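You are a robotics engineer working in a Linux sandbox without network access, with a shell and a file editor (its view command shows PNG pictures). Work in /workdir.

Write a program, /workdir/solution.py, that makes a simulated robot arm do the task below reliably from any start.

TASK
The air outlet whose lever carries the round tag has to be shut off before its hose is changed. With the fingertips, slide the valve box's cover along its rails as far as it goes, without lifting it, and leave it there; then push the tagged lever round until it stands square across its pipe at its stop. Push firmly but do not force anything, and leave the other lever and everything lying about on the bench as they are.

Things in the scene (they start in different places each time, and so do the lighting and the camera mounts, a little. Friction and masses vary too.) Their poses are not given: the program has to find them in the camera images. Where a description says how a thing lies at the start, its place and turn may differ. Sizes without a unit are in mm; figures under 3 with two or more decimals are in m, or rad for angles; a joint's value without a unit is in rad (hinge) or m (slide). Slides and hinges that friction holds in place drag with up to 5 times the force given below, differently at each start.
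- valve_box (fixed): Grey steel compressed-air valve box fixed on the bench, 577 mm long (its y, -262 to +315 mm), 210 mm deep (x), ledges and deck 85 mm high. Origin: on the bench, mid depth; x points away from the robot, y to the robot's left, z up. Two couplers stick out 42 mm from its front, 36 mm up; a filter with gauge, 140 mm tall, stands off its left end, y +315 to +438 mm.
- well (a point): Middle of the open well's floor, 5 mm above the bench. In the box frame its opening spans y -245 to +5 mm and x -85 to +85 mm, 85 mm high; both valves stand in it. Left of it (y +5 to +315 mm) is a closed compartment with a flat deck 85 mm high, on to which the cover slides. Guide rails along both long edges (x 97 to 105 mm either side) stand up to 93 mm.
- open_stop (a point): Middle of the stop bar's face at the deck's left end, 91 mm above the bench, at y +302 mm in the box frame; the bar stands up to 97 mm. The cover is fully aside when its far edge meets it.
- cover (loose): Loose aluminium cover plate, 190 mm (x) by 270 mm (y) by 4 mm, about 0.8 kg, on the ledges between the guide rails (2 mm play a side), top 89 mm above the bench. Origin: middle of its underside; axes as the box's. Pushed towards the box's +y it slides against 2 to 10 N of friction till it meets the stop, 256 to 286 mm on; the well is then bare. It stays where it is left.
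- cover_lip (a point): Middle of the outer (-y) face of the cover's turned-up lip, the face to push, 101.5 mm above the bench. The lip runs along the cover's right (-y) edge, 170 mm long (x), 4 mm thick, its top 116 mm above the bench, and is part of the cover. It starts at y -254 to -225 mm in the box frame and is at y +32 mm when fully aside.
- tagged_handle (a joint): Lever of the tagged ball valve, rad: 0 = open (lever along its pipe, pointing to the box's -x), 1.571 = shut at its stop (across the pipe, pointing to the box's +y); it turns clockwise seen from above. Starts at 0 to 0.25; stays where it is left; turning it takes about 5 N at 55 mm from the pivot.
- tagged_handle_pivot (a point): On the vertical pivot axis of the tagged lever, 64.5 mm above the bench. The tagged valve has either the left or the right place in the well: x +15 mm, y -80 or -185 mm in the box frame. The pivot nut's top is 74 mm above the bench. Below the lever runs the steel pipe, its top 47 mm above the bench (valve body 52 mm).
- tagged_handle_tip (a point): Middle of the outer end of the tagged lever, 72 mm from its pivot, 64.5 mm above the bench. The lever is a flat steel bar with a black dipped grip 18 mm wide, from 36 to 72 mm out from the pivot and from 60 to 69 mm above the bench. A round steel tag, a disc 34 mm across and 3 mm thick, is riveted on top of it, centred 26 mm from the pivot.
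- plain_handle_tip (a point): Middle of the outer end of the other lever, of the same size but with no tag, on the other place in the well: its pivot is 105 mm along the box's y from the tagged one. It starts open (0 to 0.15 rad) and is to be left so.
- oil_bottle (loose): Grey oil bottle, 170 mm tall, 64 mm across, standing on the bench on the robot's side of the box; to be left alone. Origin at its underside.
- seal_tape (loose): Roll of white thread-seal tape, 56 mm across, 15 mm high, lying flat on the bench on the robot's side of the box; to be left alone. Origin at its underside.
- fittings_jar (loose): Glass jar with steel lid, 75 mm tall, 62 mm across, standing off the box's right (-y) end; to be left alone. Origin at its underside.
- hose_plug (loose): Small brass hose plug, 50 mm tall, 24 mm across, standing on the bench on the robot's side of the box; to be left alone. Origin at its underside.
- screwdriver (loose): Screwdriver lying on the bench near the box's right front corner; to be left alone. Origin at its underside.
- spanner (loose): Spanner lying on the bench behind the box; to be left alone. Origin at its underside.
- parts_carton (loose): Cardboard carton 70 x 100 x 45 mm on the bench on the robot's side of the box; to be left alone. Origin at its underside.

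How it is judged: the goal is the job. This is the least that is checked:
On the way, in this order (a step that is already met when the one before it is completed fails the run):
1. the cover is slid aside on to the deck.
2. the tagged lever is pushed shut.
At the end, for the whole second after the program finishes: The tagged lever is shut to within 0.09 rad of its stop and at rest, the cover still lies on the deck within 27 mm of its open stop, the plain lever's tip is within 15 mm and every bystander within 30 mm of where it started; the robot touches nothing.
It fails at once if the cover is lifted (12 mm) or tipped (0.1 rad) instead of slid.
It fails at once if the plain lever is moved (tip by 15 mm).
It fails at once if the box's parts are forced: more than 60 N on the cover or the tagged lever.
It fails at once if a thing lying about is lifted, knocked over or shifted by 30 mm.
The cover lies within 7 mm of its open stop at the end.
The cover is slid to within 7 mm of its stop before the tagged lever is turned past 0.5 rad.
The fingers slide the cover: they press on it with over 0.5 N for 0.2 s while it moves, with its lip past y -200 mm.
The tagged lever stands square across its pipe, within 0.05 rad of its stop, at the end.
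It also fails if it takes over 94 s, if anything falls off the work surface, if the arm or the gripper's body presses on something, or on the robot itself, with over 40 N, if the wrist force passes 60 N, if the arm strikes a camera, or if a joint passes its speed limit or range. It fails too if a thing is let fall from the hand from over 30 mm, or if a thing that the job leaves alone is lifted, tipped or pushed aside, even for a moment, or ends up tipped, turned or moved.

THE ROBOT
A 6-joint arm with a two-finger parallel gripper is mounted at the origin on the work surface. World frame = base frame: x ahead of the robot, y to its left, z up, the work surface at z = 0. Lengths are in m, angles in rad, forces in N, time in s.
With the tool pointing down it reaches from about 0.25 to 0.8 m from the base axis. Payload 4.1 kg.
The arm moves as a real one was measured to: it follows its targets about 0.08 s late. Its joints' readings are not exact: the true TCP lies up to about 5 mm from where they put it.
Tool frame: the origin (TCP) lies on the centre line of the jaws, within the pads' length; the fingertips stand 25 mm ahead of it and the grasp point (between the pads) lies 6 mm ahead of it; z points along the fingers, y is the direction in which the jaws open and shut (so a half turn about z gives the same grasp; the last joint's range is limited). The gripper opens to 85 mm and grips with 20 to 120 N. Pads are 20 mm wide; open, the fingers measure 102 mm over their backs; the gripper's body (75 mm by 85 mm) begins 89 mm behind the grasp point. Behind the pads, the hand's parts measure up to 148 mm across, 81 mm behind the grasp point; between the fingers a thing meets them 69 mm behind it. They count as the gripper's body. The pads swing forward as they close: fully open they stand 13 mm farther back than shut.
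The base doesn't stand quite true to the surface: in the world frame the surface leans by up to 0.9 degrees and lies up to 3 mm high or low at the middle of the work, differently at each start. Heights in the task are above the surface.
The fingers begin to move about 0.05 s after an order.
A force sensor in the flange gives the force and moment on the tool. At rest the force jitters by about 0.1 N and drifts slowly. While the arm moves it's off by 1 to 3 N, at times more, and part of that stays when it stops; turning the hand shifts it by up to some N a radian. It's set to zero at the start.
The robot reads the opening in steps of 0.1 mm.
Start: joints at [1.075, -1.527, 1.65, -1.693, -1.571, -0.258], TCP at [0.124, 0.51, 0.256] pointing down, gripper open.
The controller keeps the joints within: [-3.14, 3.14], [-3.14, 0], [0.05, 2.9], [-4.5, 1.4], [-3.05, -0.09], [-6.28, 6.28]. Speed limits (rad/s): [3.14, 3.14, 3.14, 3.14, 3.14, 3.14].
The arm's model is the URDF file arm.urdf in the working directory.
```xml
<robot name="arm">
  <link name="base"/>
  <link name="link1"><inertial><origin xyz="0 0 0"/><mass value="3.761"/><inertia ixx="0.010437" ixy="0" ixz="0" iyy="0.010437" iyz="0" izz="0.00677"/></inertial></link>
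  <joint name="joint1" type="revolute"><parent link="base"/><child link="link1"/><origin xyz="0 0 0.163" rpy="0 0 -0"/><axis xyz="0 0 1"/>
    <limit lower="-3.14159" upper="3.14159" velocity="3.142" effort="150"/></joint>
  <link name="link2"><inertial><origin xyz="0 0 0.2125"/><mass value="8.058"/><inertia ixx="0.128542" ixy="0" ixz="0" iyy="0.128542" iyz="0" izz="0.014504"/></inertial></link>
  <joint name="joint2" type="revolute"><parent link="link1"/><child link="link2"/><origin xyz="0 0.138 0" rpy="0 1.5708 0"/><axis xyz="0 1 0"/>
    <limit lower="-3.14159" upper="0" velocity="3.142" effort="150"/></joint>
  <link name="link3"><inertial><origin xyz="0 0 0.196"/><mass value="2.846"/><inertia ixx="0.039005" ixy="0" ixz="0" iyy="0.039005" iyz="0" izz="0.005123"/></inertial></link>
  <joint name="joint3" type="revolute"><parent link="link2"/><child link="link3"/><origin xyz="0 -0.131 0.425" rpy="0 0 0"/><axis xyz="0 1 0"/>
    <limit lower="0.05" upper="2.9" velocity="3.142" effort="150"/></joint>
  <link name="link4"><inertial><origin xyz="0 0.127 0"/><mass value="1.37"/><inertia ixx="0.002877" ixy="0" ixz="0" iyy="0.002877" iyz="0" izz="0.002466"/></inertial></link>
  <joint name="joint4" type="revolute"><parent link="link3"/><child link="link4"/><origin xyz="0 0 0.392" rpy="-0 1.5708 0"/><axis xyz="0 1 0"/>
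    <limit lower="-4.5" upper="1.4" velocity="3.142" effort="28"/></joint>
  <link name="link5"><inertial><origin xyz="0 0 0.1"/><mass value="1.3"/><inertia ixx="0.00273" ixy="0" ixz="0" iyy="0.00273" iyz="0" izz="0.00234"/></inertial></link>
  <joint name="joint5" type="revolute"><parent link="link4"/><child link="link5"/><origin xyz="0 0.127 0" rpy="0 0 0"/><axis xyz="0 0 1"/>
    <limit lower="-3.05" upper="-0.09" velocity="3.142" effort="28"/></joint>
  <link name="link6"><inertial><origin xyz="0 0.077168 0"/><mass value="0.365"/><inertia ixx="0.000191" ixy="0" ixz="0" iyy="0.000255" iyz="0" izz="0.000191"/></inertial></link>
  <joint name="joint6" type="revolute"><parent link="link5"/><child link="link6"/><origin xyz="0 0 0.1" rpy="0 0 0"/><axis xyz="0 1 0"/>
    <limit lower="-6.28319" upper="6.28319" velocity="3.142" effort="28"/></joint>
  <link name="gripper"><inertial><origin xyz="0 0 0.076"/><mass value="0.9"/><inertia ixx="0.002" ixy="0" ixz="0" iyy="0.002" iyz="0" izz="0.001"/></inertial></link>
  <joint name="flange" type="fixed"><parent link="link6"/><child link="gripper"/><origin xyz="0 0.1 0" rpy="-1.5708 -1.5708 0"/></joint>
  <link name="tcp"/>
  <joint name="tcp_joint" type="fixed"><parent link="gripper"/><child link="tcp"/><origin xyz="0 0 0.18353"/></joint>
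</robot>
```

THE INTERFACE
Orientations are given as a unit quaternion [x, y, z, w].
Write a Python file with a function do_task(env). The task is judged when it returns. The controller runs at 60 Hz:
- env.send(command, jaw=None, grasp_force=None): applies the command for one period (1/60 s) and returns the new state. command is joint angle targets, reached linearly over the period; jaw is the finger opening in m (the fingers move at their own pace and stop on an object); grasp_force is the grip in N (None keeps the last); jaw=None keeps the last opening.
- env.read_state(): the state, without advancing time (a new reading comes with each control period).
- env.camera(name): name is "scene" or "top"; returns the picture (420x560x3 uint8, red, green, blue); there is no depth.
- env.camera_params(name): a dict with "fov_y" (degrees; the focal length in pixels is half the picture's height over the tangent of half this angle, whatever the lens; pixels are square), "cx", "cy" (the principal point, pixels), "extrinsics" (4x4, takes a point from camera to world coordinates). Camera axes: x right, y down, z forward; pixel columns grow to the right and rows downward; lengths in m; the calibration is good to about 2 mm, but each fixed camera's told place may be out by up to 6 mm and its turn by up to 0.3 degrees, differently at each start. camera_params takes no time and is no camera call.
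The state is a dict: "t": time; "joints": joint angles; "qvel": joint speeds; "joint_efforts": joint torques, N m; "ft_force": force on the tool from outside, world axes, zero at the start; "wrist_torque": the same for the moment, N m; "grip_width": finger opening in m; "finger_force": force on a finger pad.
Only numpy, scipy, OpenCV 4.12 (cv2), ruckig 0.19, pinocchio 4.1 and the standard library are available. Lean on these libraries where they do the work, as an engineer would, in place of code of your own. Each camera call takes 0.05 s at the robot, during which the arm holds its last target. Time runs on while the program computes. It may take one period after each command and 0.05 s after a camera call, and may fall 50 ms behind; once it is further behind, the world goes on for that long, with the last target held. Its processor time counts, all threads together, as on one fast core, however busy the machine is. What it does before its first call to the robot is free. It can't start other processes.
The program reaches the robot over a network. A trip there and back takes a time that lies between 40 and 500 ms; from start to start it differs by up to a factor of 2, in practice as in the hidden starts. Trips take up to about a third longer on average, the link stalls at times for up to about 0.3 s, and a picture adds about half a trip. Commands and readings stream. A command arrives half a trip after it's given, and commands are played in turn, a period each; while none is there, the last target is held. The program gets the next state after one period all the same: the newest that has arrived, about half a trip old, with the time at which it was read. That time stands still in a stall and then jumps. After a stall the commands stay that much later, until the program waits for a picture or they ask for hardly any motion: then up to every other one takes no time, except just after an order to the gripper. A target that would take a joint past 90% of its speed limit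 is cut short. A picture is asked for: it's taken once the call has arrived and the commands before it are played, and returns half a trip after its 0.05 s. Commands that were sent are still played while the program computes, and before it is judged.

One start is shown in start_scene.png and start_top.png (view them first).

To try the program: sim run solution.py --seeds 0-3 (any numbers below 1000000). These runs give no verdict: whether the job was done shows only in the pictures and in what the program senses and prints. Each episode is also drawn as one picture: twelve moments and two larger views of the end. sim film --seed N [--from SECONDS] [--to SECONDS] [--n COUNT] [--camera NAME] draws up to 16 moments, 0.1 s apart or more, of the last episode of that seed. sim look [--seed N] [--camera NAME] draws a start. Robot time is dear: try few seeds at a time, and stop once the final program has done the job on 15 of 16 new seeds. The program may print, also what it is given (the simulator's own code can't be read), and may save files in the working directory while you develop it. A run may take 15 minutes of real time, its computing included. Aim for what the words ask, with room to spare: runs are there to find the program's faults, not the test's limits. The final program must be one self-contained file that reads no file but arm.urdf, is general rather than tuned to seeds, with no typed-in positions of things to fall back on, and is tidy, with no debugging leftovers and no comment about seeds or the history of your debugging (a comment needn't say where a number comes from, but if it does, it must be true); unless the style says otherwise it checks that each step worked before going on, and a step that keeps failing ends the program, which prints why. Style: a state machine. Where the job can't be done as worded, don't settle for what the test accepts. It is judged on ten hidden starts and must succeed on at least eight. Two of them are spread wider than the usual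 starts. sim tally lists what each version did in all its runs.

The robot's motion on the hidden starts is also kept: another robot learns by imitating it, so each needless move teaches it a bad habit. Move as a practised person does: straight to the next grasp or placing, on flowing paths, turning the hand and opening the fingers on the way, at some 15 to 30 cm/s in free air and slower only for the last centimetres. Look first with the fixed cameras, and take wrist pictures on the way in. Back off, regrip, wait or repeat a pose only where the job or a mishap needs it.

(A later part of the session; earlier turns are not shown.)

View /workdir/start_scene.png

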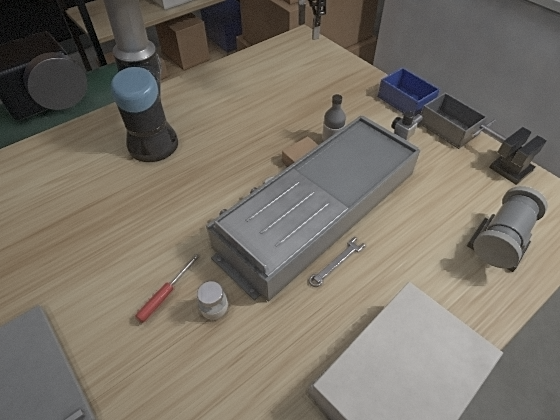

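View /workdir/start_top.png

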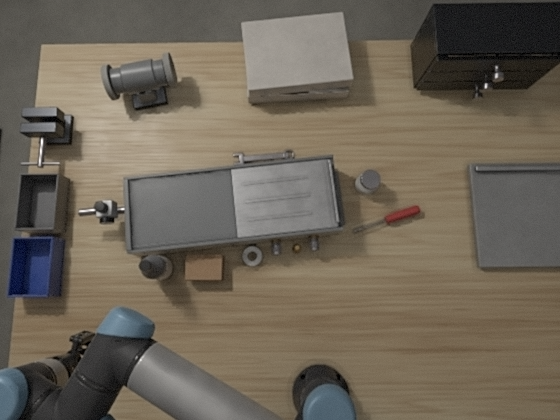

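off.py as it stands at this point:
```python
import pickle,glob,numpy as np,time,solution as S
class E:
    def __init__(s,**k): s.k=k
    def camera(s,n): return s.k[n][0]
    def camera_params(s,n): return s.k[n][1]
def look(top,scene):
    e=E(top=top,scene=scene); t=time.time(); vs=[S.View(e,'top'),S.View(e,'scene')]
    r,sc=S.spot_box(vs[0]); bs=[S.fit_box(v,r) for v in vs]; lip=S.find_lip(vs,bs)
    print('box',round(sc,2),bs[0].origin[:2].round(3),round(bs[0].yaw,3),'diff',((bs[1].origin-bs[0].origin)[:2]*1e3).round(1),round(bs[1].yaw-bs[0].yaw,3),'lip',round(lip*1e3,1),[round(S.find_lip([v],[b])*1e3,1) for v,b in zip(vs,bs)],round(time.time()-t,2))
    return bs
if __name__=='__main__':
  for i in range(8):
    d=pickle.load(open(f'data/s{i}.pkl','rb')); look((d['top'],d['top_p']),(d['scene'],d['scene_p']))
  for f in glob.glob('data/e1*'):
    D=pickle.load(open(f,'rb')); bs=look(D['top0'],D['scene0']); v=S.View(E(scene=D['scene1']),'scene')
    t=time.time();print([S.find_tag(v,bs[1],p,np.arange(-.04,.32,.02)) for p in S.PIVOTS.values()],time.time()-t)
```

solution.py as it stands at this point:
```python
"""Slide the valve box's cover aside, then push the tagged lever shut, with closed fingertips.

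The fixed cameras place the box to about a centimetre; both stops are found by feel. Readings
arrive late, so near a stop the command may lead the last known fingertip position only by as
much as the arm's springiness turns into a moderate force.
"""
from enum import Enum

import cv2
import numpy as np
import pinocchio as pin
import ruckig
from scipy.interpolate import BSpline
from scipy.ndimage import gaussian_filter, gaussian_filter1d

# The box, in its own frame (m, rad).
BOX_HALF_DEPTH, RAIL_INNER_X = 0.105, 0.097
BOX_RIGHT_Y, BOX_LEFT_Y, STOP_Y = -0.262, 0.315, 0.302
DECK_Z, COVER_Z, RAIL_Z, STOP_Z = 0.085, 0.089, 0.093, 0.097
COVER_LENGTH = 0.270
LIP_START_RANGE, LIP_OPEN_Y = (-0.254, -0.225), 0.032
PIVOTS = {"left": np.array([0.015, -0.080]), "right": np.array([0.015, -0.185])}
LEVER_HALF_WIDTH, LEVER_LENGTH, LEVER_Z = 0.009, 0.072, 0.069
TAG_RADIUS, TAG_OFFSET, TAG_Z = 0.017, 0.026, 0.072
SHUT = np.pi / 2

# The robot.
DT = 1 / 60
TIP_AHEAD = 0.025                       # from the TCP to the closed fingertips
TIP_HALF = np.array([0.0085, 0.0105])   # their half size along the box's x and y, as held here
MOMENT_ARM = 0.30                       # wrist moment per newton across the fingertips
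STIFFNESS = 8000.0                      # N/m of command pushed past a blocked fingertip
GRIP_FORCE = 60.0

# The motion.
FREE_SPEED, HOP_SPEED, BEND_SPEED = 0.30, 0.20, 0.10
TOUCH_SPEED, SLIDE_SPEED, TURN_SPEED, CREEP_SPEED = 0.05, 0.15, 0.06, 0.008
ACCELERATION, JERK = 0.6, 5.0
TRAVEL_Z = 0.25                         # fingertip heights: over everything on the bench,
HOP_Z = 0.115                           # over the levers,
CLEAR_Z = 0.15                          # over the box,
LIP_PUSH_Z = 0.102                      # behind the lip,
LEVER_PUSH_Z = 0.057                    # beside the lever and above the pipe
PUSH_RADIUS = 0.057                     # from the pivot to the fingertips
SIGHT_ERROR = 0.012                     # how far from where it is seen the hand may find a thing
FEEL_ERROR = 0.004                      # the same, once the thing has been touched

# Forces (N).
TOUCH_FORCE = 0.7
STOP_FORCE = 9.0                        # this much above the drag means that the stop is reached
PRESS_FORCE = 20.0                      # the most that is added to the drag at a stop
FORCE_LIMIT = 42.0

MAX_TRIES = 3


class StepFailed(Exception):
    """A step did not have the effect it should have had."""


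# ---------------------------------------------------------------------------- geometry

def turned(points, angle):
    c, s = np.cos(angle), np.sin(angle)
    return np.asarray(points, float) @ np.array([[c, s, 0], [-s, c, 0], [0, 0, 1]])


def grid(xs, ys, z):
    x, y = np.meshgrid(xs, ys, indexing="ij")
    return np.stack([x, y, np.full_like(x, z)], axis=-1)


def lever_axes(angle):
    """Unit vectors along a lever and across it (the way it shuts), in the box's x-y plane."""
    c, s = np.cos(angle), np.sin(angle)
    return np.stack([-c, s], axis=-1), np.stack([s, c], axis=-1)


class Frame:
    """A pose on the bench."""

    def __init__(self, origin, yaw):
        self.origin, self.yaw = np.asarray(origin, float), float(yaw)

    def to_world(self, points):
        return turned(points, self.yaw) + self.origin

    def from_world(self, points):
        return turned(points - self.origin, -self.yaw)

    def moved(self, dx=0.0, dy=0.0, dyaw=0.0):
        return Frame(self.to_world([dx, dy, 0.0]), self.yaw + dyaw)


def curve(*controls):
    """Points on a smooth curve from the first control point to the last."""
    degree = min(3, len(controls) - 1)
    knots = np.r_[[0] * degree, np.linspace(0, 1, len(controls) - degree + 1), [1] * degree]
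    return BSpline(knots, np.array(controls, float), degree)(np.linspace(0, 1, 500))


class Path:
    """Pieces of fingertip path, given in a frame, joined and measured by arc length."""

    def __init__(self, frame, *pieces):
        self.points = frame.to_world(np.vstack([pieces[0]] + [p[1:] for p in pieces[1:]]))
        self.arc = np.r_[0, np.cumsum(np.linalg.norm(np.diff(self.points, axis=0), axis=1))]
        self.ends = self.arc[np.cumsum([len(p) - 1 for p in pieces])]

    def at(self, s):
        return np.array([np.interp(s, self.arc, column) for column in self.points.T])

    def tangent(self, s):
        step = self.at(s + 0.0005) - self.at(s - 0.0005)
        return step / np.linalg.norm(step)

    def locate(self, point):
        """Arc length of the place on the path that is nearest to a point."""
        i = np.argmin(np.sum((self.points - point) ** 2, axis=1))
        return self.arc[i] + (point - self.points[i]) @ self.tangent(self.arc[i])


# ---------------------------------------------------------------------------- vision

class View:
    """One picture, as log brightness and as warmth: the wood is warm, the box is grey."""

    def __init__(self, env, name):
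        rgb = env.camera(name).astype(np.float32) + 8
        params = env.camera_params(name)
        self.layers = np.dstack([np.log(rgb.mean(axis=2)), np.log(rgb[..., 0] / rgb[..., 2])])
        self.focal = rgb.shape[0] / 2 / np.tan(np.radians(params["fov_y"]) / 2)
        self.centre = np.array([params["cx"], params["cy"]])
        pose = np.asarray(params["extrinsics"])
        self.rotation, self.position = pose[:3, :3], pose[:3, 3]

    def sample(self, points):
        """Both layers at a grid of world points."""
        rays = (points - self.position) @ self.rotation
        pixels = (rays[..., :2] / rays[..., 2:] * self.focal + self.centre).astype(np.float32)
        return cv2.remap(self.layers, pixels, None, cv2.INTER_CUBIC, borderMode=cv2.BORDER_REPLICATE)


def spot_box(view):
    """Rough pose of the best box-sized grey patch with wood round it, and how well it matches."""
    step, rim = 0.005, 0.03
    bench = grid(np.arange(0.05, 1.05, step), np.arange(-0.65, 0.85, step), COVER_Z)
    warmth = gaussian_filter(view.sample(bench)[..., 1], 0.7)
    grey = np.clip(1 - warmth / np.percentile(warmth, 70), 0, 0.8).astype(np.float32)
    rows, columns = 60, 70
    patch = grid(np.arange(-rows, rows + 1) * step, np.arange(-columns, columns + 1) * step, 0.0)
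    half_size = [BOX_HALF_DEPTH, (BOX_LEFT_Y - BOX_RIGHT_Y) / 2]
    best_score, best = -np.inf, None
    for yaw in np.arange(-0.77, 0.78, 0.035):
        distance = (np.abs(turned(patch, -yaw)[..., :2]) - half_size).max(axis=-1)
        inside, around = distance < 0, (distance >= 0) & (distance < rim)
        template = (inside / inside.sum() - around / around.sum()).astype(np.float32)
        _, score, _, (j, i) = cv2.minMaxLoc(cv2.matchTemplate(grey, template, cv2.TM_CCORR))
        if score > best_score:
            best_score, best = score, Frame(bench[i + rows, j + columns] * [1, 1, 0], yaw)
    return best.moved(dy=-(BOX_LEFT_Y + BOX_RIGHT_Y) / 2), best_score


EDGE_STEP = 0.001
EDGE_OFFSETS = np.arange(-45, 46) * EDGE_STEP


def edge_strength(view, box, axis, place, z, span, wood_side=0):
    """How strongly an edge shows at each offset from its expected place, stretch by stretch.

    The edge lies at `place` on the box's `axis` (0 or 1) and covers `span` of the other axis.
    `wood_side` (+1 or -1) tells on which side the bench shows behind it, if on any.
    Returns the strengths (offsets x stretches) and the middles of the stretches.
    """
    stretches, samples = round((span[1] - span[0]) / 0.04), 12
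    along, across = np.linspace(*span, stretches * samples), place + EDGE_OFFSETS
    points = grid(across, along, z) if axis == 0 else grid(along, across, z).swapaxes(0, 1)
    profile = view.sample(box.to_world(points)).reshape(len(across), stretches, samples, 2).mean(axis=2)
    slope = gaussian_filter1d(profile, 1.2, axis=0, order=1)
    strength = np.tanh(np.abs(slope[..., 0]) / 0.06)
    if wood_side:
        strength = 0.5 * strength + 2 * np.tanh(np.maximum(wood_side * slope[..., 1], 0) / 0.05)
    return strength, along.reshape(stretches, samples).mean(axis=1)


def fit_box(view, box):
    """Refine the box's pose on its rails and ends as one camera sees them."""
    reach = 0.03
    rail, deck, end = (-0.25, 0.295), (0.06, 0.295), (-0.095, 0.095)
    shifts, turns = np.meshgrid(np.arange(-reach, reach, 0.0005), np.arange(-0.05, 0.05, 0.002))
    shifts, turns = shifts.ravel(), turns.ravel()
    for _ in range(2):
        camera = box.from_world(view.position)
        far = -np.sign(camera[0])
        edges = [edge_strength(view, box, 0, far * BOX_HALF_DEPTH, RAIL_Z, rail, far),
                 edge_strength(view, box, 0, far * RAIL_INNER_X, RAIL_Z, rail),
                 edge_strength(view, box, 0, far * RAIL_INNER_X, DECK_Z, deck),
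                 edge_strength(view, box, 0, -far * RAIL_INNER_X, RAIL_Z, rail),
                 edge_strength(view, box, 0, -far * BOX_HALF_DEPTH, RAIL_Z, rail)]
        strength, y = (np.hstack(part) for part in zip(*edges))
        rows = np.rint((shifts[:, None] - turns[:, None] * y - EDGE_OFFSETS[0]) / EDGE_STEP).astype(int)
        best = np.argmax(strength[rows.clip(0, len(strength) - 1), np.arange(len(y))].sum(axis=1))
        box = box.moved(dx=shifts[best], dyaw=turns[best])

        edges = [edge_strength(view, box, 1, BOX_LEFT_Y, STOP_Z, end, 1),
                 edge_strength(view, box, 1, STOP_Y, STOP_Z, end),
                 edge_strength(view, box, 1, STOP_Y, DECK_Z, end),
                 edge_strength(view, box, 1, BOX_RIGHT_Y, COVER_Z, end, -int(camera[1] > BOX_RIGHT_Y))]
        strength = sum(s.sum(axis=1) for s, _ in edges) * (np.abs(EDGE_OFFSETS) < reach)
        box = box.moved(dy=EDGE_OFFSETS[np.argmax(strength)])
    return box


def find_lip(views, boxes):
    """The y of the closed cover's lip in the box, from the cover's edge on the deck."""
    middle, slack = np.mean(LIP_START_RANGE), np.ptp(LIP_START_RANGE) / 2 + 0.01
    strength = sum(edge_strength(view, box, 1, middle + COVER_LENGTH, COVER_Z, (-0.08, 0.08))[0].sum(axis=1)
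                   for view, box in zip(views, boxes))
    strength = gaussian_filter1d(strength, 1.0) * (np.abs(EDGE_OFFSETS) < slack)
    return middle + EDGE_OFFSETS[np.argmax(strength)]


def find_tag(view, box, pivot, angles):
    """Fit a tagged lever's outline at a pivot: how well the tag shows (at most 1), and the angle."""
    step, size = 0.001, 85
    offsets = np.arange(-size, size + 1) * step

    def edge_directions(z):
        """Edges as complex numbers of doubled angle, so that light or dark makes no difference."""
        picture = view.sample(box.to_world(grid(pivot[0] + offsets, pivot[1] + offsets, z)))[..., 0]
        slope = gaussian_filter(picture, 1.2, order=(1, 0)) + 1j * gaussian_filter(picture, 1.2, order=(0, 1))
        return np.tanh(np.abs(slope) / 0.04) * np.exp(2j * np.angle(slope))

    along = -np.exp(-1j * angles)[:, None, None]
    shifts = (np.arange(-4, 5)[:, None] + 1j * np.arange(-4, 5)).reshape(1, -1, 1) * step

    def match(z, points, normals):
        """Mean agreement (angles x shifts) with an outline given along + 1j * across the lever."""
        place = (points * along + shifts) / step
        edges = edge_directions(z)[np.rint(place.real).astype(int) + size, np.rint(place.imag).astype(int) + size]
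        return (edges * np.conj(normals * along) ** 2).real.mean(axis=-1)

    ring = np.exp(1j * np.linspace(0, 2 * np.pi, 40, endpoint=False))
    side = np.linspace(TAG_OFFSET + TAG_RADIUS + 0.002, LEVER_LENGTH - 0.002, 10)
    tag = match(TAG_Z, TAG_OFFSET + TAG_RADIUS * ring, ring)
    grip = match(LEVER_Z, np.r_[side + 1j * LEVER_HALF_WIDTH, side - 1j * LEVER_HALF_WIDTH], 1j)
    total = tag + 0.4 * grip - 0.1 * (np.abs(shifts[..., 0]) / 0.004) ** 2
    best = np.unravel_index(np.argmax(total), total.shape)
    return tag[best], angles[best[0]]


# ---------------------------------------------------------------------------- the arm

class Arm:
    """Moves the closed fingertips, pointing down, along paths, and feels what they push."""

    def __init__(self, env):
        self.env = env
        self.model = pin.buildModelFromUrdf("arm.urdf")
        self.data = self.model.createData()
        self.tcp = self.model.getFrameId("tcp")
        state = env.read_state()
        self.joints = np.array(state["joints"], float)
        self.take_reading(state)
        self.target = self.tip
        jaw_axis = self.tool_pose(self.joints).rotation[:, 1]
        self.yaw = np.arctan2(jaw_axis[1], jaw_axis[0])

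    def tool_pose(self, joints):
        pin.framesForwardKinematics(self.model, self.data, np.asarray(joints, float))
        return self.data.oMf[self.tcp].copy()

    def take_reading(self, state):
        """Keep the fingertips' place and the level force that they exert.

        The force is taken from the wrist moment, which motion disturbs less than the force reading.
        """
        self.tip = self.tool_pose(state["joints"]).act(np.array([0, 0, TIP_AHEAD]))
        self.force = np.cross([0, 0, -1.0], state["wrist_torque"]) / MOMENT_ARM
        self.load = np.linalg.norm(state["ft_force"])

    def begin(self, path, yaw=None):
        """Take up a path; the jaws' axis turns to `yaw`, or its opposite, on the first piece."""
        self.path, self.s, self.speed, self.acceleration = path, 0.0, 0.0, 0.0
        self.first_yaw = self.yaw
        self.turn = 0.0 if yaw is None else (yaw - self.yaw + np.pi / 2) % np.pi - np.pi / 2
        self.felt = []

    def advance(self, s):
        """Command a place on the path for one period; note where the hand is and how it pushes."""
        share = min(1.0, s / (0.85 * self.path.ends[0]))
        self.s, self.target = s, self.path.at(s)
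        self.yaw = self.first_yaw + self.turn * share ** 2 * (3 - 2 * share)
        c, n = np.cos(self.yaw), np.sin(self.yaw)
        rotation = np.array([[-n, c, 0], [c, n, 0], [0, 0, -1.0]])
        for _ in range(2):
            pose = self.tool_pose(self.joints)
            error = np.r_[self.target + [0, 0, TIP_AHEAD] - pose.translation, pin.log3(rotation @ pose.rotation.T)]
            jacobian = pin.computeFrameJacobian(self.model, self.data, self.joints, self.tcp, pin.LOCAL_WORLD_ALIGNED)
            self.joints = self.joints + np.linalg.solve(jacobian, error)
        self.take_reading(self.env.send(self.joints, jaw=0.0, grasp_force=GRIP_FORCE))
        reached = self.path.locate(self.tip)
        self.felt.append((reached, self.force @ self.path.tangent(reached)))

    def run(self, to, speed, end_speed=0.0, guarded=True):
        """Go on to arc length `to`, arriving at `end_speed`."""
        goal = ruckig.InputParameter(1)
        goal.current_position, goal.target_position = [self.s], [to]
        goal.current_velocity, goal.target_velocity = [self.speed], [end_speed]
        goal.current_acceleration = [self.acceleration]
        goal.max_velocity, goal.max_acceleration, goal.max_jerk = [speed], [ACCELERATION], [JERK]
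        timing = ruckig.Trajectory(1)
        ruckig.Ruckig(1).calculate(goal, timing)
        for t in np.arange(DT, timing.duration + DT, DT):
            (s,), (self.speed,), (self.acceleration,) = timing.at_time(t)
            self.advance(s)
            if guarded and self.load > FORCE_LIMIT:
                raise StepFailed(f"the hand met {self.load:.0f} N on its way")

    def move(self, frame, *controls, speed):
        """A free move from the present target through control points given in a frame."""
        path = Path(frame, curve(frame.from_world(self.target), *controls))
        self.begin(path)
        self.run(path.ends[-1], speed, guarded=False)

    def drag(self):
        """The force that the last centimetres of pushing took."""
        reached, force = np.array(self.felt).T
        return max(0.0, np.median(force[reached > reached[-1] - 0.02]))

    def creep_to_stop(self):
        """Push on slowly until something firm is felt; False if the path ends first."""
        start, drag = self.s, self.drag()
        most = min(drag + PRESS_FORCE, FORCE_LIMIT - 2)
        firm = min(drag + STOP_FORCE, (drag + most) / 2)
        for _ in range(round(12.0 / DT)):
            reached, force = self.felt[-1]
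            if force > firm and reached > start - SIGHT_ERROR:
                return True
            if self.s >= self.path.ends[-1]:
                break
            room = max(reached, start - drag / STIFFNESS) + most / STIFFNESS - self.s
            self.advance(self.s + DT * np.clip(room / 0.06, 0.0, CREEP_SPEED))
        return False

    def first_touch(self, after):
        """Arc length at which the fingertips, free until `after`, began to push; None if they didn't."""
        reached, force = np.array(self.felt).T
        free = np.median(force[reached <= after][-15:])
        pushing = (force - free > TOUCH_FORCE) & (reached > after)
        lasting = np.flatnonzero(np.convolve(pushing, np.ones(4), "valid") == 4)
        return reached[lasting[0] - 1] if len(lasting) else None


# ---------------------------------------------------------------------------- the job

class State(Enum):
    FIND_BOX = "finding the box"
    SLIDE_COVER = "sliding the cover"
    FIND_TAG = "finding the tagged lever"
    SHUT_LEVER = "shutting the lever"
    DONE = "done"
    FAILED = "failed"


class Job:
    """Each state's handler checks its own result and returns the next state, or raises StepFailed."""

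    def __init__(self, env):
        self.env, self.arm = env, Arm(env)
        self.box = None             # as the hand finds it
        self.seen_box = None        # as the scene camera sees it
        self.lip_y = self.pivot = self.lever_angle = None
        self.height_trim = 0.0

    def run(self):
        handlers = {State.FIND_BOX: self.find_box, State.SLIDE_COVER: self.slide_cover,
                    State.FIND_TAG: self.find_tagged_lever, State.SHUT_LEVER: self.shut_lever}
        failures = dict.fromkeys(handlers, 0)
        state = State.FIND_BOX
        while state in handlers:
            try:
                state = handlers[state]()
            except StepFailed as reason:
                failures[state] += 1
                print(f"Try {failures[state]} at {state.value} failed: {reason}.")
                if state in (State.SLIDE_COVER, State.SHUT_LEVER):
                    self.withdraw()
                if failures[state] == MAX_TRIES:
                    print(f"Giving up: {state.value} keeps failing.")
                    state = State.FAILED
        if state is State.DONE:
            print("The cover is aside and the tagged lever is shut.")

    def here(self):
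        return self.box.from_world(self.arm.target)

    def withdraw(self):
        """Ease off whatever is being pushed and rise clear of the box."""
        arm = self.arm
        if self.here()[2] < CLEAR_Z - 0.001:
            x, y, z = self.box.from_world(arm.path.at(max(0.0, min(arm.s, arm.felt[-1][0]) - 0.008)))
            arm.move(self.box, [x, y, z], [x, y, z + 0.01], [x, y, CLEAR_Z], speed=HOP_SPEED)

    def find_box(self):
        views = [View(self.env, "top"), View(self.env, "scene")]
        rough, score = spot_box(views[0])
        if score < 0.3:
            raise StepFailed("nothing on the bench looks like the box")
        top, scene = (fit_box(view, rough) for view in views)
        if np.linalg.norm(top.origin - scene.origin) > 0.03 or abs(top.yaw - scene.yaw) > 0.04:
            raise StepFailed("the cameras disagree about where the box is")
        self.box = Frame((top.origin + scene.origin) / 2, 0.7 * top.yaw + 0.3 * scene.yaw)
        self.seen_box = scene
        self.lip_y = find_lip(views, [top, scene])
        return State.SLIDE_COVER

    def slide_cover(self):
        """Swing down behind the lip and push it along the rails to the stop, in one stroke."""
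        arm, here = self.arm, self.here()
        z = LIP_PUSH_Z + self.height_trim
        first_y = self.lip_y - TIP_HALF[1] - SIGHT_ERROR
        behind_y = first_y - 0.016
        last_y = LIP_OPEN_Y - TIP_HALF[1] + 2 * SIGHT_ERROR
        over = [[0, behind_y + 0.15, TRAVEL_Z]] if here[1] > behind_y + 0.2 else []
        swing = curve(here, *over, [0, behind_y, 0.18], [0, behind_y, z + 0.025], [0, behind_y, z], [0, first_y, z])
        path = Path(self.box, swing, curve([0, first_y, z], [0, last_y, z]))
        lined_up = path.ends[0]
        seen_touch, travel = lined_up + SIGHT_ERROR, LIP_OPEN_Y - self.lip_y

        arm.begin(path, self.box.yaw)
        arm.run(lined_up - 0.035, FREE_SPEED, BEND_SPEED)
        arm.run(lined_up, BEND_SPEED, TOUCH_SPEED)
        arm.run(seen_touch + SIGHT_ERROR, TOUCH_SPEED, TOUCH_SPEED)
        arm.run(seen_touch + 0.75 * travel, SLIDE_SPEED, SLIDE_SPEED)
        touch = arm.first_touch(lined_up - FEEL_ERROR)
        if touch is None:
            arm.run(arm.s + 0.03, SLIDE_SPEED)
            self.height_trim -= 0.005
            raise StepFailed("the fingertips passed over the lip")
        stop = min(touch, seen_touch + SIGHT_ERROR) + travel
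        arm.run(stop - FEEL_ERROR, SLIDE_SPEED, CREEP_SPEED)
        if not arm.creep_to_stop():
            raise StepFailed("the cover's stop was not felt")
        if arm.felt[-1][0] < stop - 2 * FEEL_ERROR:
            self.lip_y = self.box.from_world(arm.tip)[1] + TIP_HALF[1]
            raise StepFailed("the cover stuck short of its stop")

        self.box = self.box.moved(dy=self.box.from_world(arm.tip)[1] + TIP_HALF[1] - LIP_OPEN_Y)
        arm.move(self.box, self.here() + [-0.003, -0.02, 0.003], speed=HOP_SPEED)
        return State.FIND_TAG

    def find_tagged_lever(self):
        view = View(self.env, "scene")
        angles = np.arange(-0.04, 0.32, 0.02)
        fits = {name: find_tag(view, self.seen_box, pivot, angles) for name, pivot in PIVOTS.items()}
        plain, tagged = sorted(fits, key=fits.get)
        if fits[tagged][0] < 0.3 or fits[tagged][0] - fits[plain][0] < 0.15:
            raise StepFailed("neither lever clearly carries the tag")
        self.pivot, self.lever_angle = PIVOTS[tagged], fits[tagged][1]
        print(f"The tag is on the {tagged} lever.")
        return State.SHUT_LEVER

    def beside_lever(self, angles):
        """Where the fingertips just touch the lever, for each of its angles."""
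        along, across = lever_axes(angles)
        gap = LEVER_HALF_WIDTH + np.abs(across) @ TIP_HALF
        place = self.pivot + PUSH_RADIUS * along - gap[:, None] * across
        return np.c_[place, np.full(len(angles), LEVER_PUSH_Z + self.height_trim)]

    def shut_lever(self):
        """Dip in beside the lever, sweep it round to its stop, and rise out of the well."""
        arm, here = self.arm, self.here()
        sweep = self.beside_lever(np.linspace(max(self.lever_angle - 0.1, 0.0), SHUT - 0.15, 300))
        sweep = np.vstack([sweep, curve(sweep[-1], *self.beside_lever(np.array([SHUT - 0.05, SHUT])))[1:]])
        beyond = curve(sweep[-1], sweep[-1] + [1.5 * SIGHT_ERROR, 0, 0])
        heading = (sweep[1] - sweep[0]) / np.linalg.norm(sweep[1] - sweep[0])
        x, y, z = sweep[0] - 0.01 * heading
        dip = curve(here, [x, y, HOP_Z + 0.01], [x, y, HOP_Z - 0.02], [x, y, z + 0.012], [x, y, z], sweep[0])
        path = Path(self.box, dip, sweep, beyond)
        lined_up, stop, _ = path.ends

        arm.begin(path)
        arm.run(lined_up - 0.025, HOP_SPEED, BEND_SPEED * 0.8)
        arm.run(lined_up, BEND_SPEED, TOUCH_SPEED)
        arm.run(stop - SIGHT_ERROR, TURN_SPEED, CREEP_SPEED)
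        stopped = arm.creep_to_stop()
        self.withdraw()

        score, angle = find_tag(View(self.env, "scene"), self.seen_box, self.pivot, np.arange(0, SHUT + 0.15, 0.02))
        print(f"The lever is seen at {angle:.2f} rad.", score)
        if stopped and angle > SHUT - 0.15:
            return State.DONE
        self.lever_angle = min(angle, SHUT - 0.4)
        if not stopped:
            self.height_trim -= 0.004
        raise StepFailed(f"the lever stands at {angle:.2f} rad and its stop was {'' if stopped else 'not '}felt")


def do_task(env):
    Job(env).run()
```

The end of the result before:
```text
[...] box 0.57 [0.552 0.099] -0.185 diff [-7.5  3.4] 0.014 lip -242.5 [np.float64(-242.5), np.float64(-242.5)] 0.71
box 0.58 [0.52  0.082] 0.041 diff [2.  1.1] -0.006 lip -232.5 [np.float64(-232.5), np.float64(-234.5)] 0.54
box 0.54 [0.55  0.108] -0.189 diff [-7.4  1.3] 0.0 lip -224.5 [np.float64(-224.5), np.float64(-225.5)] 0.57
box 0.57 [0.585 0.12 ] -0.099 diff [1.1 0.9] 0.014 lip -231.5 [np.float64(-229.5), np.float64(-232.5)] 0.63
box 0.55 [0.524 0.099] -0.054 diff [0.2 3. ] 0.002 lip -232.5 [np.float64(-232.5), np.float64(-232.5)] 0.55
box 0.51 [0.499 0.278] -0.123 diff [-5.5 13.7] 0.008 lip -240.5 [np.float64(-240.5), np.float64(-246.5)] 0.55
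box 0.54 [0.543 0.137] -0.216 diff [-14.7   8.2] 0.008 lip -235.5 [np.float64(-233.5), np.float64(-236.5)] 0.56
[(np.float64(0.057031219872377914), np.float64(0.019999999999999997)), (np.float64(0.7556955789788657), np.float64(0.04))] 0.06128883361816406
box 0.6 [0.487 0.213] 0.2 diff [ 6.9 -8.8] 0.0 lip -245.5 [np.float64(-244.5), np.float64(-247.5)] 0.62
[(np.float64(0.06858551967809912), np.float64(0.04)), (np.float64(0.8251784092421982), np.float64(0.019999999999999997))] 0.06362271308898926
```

```bash
cd /workdir; python - <<'E'
s=open('solution.py').read()
def rep(a,b):
    global s
    assert s.count(a)==1,a
    s=s.replace(a,b)
def between(a,b,new):
    global s
    i=s.index(a); j=s.index(b,i); s=s[:i]+new+s[j:]
between('def lever_axes','class Frame','')
rep('COVER_LENGTH = 0.270\n','WELL_X, WELL_Y = (-0.085, 0.085), (-0.245, 0.005)\nCOVER_LENGTH = 0.270\n')
rep('PUSH_RADIUS = 0.057 ','PUSH_RADIUS = 0.060 ')
rep('def find_lip','''def fit_well(view, box):
    """Shift the box's pose so that the rim of the open well matches the picture."""
    def shift(axis, places, span):
        strength = sum(edge_strength(view, box, axis, place, DECK_Z, span)[0].sum(axis=1) for place in places)
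        return EDGE_OFFSETS[np.argmax(gaussian_filter1d(strength, 1.0) * (np.abs(EDGE_OFFSETS) < 0.0075))]

    return box.moved(dx=shift(0, WELL_X, WELL_Y), dy=shift(1, WELL_Y, WELL_X))


def find_lip''')
rep('''        angles = np.arange(-0.04, 0.32, 0.02)
''','''        self.seen_box = fit_well(view, self.seen_box)
        angles = np.arange(-0.04, 0.32, 0.02)
''')
rep('self.pivot, self.lever_angle = PIVOTS[tagged], fits[tagged][1]','self.pivot = PIVOTS[tagged]')
rep('''        self.lip_y = self.pivot = self.lever_angle = None
''','''        self.lip_y = self.pivot = None
        self.lever_angle = 0.0      # the lever is turned at least this far
''')
rep('[-0.003, -0.02, 0.003]','[0, -0.02, 0]')
between('    def beside_lever','        arm.begin(path)\n','''    def round_pivot(self, first, last):
        """The fingertips' arc round the tagged pivot, with angles counted as the lever's are."""
        angles = np.linspace(first, last, 300)
        place = self.pivot + PUSH_RADIUS * np.c_[-np.cos(angles), np.sin(angles)]
        return np.c_[place, np.full(len(angles), LEVER_PUSH_Z + self.height_trim)]

    def shut_lever(self):
        """Dip in beside the lever, sweep it round to its stop, and rise out of the well."""
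        arm = self.arm
        trail_shut, trail_open = np.arcsin((LEVER_HALF_WIDTH + TIP_HALF) / PUSH_RADIUS)
        first, last = self.lever_angle - trail_open - 0.003 / PUSH_RADIUS, SHUT - trail_shut
        sweep = self.round_pivot(first, last)
        beyond = self.round_pivot(last, last + 1.5 * SIGHT_ERROR / PUSH_RADIUS)
        x, y, z = sweep[0] - 0.008 * np.array([np.sin(first), np.cos(first), 0])
        dip = curve(self.here(), [x, y, HOP_Z], [x, y, DECK_Z], [x, y, z + 0.012], [x, y, z], sweep[0])
        path = Path(self.box, dip, sweep, beyond)
        lined_up, stop, _ = path.ends

''')
rep('self.lever_angle = min(angle, SHUT - 0.4)','self.lever_angle = max(0.0, angle - 0.3)')
open('solution.py','w').write(s)
E
cat > wrap.py <<'E'

import pickle as _pk
class _Env:
    def __init__(s,e): s.e=e; s.log=[]; s.pics=[]; s.job=None
    def read_state(s): return s.e.read_state()
    def camera_params(s,n): return s.e.camera_params(n)
    def camera(s,n):
        im=s.e.camera(n); s.pics.append((n,im,s.e.camera_params(n))); return im
    def send(s,q,**k):
        st=s.e.send(q,**k); a=s.job.arm
        s.log.append(np.r_[len(s.pics),st['t'],a.target,a.tool_pose(st['joints']).act(np.array([0,0,TIP_AHEAD])),st['ft_force'],st['wrist_torque'],st['grip_width'],a.s])
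        return st
def do_task(env):
    e=_Env(env); j=e.job=Job(e); D={}
    oc=j.arm.creep_to_stop; ot=j.arm.first_touch
    def creep():
        a=j.arm; s0=a.s; d=a.drag(); n=len(a.felt); r=oc()
        print('  creep: drag %.1f, stop felt %.1f mm after creep start, %.1f s, tip in box'%(d,(a.felt[-1][0]-s0)*1e3,(len(a.felt)-n)/60),(j.box.from_world(a.tip)*1e3).round(1),r); return r
    def touch(after):
        t=ot(after); print('  touch vs seen mm',None if t is None else round((t-j.arm.path.ends[0]-SIGHT_ERROR)*1e3,1),'lip',round(j.lip_y*1e3,1),'box',j.box.origin.round(3),round(j.box.yaw,3)); return t
    j.arm.creep_to_stop=creep; j.arm.first_touch=touch
    try:
        j.run(); D['n']=len(e.log); print('  t',e.log[-1][1])
        if PROBE:
            a=j.arm; a.move(j.box,[-.042,-.02,.13],[0,.012,.13],[0,.012,.099],speed=.15)
            for _ in range(30): a.advance(a.s)
            p=Path(j.box,curve([0,.012,.099],[0,.012,.07])); a.begin(p); f0=np.mean([l[10] for l in e.log[-5:]])
            while e.log[-1][10]-f0<4 and a.s<.028: a.advance(a.s+DT*.003)
            print('  deck felt at z',round(a.tip[2]*1e3,1)); a.move(j.box,[0,.012,.12],speed=.1)
    finally:
        D.update(log=np.array(e.log),pics=e.pics,box=(j.box.origin,j.box.yaw),pivot=j.pivot)
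        _pk.dump(D,open('data/r_%.5f.pkl'%e.pics[0][2]['extrinsics'][0,3],'wb')); print('  file %.5f'%e.pics[0][2]['extrinsics'][0,3])
E
(cat solution.py; echo PROBE=True; cat wrap.py) > dev.py; sim run dev.py --seeds 2-4
```

```text
seed 2: ran (25.12 s, 0.1 s of it while the program computed)
  peaks (forces smoothed over 0.04 s; joint_speed as a share of its limit): {'wrist_N': 35.65, 'joint_speed': 0.26}
  printed:
      touch vs seen mm -3.5 lip -242.5 box [0.548 0.1   0.   ] -0.181
      creep: drag 1.3, stop felt 2.9 mm after creep start, 1.0 s, tip in box [  0.3  17.  102.1] True
    The tag is on the right lever.
      creep: drag 11.7, stop felt 14.1 mm after creep start, 2.8 s, tip in box [  -0.3 -127.7   56.4] True
    The lever is seen at 1.64 rad. 0.555635033492445
    The cover is aside and the tagged lever is shut.
      t 15.9417
      deck felt at z 87.3
      file 0.26043
seed 3: ran (25.74 s, 0.09 s of it while the program computed)
  peaks (forces smoothed over 0.04 s; joint_speed as a share of its limit): {'wrist_N': 29.18, 'joint_speed': 0.29}
  printed:
      touch vs seen mm 1.3 lip -232.5 box [0.521 0.083 0.   ] 0.039
      creep: drag 1.8, stop felt 3.5 mm after creep start, 1.1 s, tip in box [1.000e-01 2.240e+01 1.022e+02] True
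    The tag is on the right lever.
      creep: drag 8.0, stop felt 12.4 mm after creep start, 2.6 s, tip in box [  -2.  -128.1   56.7] True
    The lever is seen at 1.72 rad. 0.6905358532212762
    The cover is aside and the tagged lever is shut.
      t 16.1
      deck felt at z 85.6
      file 0.25948
seed 4: ran (26.7 s, 0.1 s of it while the program computed)
  peaks (forces smoothed over 0.04 s; joint_speed as a share of its limit): {'wrist_N': 33.58, 'joint_speed': 0.25}
  printed:
      touch vs seen mm -3.4 lip -224.5 box [0.546 0.109 0.   ] -0.189
      creep: drag 1.9, stop felt 6.4 mm after creep start, 1.9 s, tip in box [  0.3  20.6 101.9] True
    The tag is on the right lever.
      creep: drag 8.6, stop felt 22.6 mm after creep start, 4.5 s, tip in box [   8.  -126.1   56.5] True
    The lever is seen at 1.68 rad. 0.9225486958869447
    The cover is aside and the tagged lever is shut.
      t 18.6667
      deck felt at z 90.5
      file 0.26580
seed 2 drawn, picture: /workdir/pics/film_13_2.png
seed 3 drawn, picture: /workdir/pics/film_13_3.png
seed 4 drawn, picture: /workdir/pics/film_13_4.png
3 run
```

```bash
cd /workdir; cat > an2.py <<'E'
import sys,pickle,numpy as np,cv2,solution as S
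from off import E
np.set_printoptions(suppress=True,linewidth=200,precision=1)
def plot(ts,series,lo,hi,W=1500,H=190):
    im=np.full((H,W,3),255,np.uint8)
    for v in np.arange(np.ceil(lo/10)*10,hi,10 if hi-lo<100 else 50):
        y=int(H*(hi-v)/(hi-lo)); cv2.line(im,(0,y),(W,y),(220,220,220)); cv2.putText(im,'%d'%v,(0,y),0,.4,(0,0,0))
    for s,c in zip(series,[(0,0,255),(0,160,0),(255,0,0),(0,0,0)]):
        cv2.polylines(im,[np.c_[ts/20*W,H*(hi-s)/(hi-lo)].astype(np.int32)],False,c)
    return im
rows=[];pr=[]
for k in sys.argv[1:]:
    D=pickle.load(open(f'data/r_{k}.pkl','rb')); L=D['log'][:D.get('n')]; B=S.Frame(*D['box'])
    F=S.turned(L[:,8:11],-B.yaw); T=S.turned(np.cross([0,0,-1],L[:,11:14])/.3,-B.yaw); t=np.arange(len(L))/60
    v=np.r_[0,np.linalg.norm(np.diff(L[:,2:5],axis=0),axis=1)]*60e3
    pr+= [plot(t,[T[:,0],T[:,1],F[:,2],v/10],-15,45,H=300)]
    X=np.c_[B.from_world(L[:,2:5])*1e3,B.from_world(L[:,5:8])*1e3,T[:,:2],F,L[:,14]*1e3]
    if len(sys.argv)<5: print(X[-150:-30:8])
cv2.imwrite('a.png',np.vstack(pr))
E
cat > an3.py <<'E'
import sys,pickle,glob,numpy as np,cv2,solution as S
from off import E,look
rows=[]
for f in ([f'data/r_{k}.pkl' for k in sys.argv[1:]] or sorted(glob.glob('data/r_*'))):
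    D=pickle.load(open(f,'rb')); P=D['pics']; print(f,end=' '); bs=look(P[0][1:],P[1][1:]); b=None; r=[]
    if len(P)<4: continue
    for p in (P[2],P[-1]):
        v=S.View(E(scene=p[1:]),'scene')
        if b is None:
            b=S.fit_well(v,bs[1]); print('    well shift',(bs[1].from_world(b.origin)*1e3).round(1)[:2],[np.round(S.find_tag(v,b,q,np.arange(-.04,.32,.02)),2) for q in S.PIVOTS.values()],end=' ')
        else: print(np.round(S.find_tag(v,b,D['pivot'],np.arange(0,1.9,.02)),2))
        a=v.sample(b.to_world(S.grid(np.arange(.09,-.11,-.0007),np.arange(.05,-.25,-.0007),.072)))[...,0]
        a=cv2.cvtColor(np.clip((np.exp(a)/255)**.7*300,0,255).astype(np.uint8),cv2.COLOR_GRAY2BGR)
        for q in S.PIVOTS.values(): cv2.drawMarker(a,(int((.05-q[1])/.0007),int((.09-q[0])/.0007)),(0,0,255),0,12)
        r.append(a)
    rows.append(np.hstack(r))
if len(rows)%2: rows.append(rows[0]*0)
cv2.imwrite('b.png',np.vstack([np.hstack(rows[i:i+2]) for i in range(0,len(rows),2)]))
E
python an2.py 0.26043 0.25948 0.26580; python an3.py
```

View /workdir/a.png

View /workdir/b.png

```text
[[  -6.  -128.8   57.    -9.2 -130.7   56.7    7.     8.    -7.4   -8.8    1.4   -0. ]
 [  -5.2 -128.5   57.    -8.3 -130.3   56.7    7.1    7.9   -7.6   -8.5    1.3   -0. ]
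 [  -4.3 -128.2   57.    -7.3 -129.9   56.7    7.2    7.8   -7.3   -7.9    1.    -0. ]
 [  -3.4 -127.9   57.    -6.7 -129.6   56.7    7.3    7.8   -7.1   -8.     0.8   -0. ]
 [  -2.6 -127.6   57.    -5.8 -129.3   56.7    7.4    7.7   -7.8   -8.2    0.8   -0. ]
 [  -1.7 -127.4   57.    -5.  -129.    56.7    7.5    7.6   -7.6   -7.8    0.7   -0. ]
 [  -1.  -127.2   57.    -4.2 -128.7   56.6    7.6    7.4   -7.6   -7.6    1.1   -0. ]
 [  -0.1 -126.9   57.    -3.3 -128.4   56.6    7.8    7.3   -7.7   -7.4    1.3   -0. ]
 [   0.8 -126.7   57.    -2.5 -128.2   56.6    7.9    7.1   -8.5   -7.3    1.    -0. ]
 [   1.5 -126.5   57.    -1.9 -128.    56.6    8.1    7.1   -8.1   -7.1    1.5   -0. ]
 [   2.3 -126.4   57.    -1.  -127.8   56.6   10.8    8.3  -11.2   -8.4    2.1   -0. ]
 [   3.  -126.2   57.    -0.5 -127.7   56.4   16.9    9.9  -17.4   -9.9    6.3   -0. ]
 [   3.  -126.2   57.    -0.2 -127.7   56.4   20.5   10.7  -21.4  -10.6    8.7   -0. ]
 [  -2.4 -127.9   58.8    0.1 -127.6   56.3   24.8   11.8  -26.   -11.6   10.9   -0. ]
 [  -6.9 -129.2   74.3    0.5 -127.6   56.2   29.4   12.8  -30.3  -12.5   14.2   -0. ]]
[[  -7.2 -129.3   57.    -9.8 -130.9   56.9    4.4    5.5   -5.    -5.6    0.1   -0. ]
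 [  -6.4 -128.9   57.    -9.1 -130.6   56.9    4.5    5.5   -5.6   -5.3    0.5   -0. ]
 [  -5.7 -128.7   57.    -8.4 -130.2   56.9    4.6    5.3   -5.5   -5.3    0.3   -0. ]
 [  -4.8 -128.4   57.    -7.6 -129.9   56.9    4.7    5.2   -5.5   -4.9    0.6   -0. ]
 [  -4.  -128.1   57.    -6.8 -129.5   56.9    4.8    5.    -5.9   -4.7    0.4   -0. ]
 [  -3.2 -127.8   57.    -6.  -129.2   56.9    4.8    4.9   -5.5   -4.7    0.1   -0. ]
 [  -2.4 -127.6   57.    -5.2 -128.9   56.9    4.9    5.    -5.8   -5.1    0.5   -0. ]
 [  -1.5 -127.3   57.    -4.4 -128.7   56.9    5.     5.1   -6.3   -4.9    0.2   -0. ]
 [  -0.8 -127.1   57.    -3.7 -128.5   56.9    5.2    5.3   -6.4   -5.     0.1   -0. ]
 [   0.  -126.9   57.    -2.9 -128.3   56.9    7.1    6.3   -8.4   -6.3    0.9   -0. ]
 [   0.5 -126.8   57.    -2.5 -128.2   56.8   11.7    7.4  -13.2   -7.3    3.6   -0. ]
 [   0.7 -126.7   57.    -2.5 -128.2   56.8   11.7    7.4  -13.2   -7.3    3.6   -0. ]
 [   0.5 -126.8   57.    -1.8 -128.1   56.6   20.7    9.1  -22.    -9.3    8.5   -0. ]
 [  -4.7 -128.6   59.    -1.7 -128.1   56.6   21.4    9.3  -22.9   -9.4    8.7   -0. ]
 [  -8.6 -129.9   74.8   -1.5 -128.1   56.6   23.7    9.7  -25.    -9.8    9.9   -0. ]]
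[[   3.  -126.2   57.     0.2 -127.6   56.8    5.5    7.1   -6.2   -7.2    1.3   -0. ]
 [   3.9 -126.    57.     0.9 -127.4   56.8    5.5    7.3   -6.1   -7.9    1.2   -0. ]
 [   4.5 -125.9   57.     1.5 -127.3   56.8    5.6    7.3   -6.    -7.6    1.5   -0. ]
 [   5.3 -125.8   57.     2.1 -127.1   56.8    5.7    7.2   -5.9   -7.5    1.4   -0. ]
 [   6.1 -125.7   57.     3.2 -126.9   56.8    5.8    7.3   -5.8   -7.6    1.3   -0. ]
 [   6.9 -125.5   57.     3.8 -126.8   56.8    5.9    6.9   -6.    -7.4    1.6   -0. ]
 [   7.5 -125.5   57.     4.4 -126.6   56.8    6.     6.9   -6.5   -7.3    1.7   -0. ]
 [   8.4 -125.4   57.     5.3 -126.5   56.7    6.2    6.8   -6.8   -7.     1.7   -0. ]
 [   9.2 -125.3   57.     6.2 -126.3   56.7    6.4    6.7   -6.5   -7.2    1.7   -0. ]
 [  10.  -125.2   57.     6.8 -126.2   56.7    6.6    6.5   -6.7   -6.7    2.1   -0. ]
 [  10.6 -125.2   57.     7.4 -126.1   56.7    9.8    7.   -10.1   -6.8    3.8   -0. ]
 [  11.1 -125.1   57.     7.8 -126.1   56.6   14.1    7.6  -14.5   -7.7    6.1   -0. ]
 [  11.  -125.2   57.     8.2 -126.1   56.5   19.9    8.3  -20.3   -8.1    9.8   -0. ]
 [   5.6 -126.    58.9    8.5 -126.1   56.4   23.1    8.6  -23.7   -8.3   11.8   -0. ]
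 [   1.2 -126.7   74.6    8.8 -126.    56.3   27.3    9.1  -28.    -9.1   14.6   -0. ]]
data/r_0.25948.pkl box 0.58 [0.52  0.082] 0.041 diff [2.  1.1] -0.006 lip -232.5 [np.float64(-232.5), np.float64(-234.5)] 0.57
    well shift [-7. -0.] [array([0.12, 0.3 ]), array([0.33, 0.22])] [0.69 1.72]
data/r_0.26043.pkl box 0.57 [0.552 0.099] -0.185 diff [-7.5  3.4] 0.014 lip -242.5 [np.float64(-242.5), np.float64(-242.5)] 0.54
    well shift [1. 0.] [array([0.08, 0.06]), array([0.5, 0.1])] [0.56 1.64]
data/r_0.26580.pkl box 0.54 [0.55  0.108] -0.189 diff [-7.4  1.3] 0.0 lip -224.5 [np.float64(-224.5), np.float64(-225.5)] 0.64
    well shift [-2. -1.] [array([0.07, 0.04]), array([0.89, 0.06])] [0.92 1.68]
```

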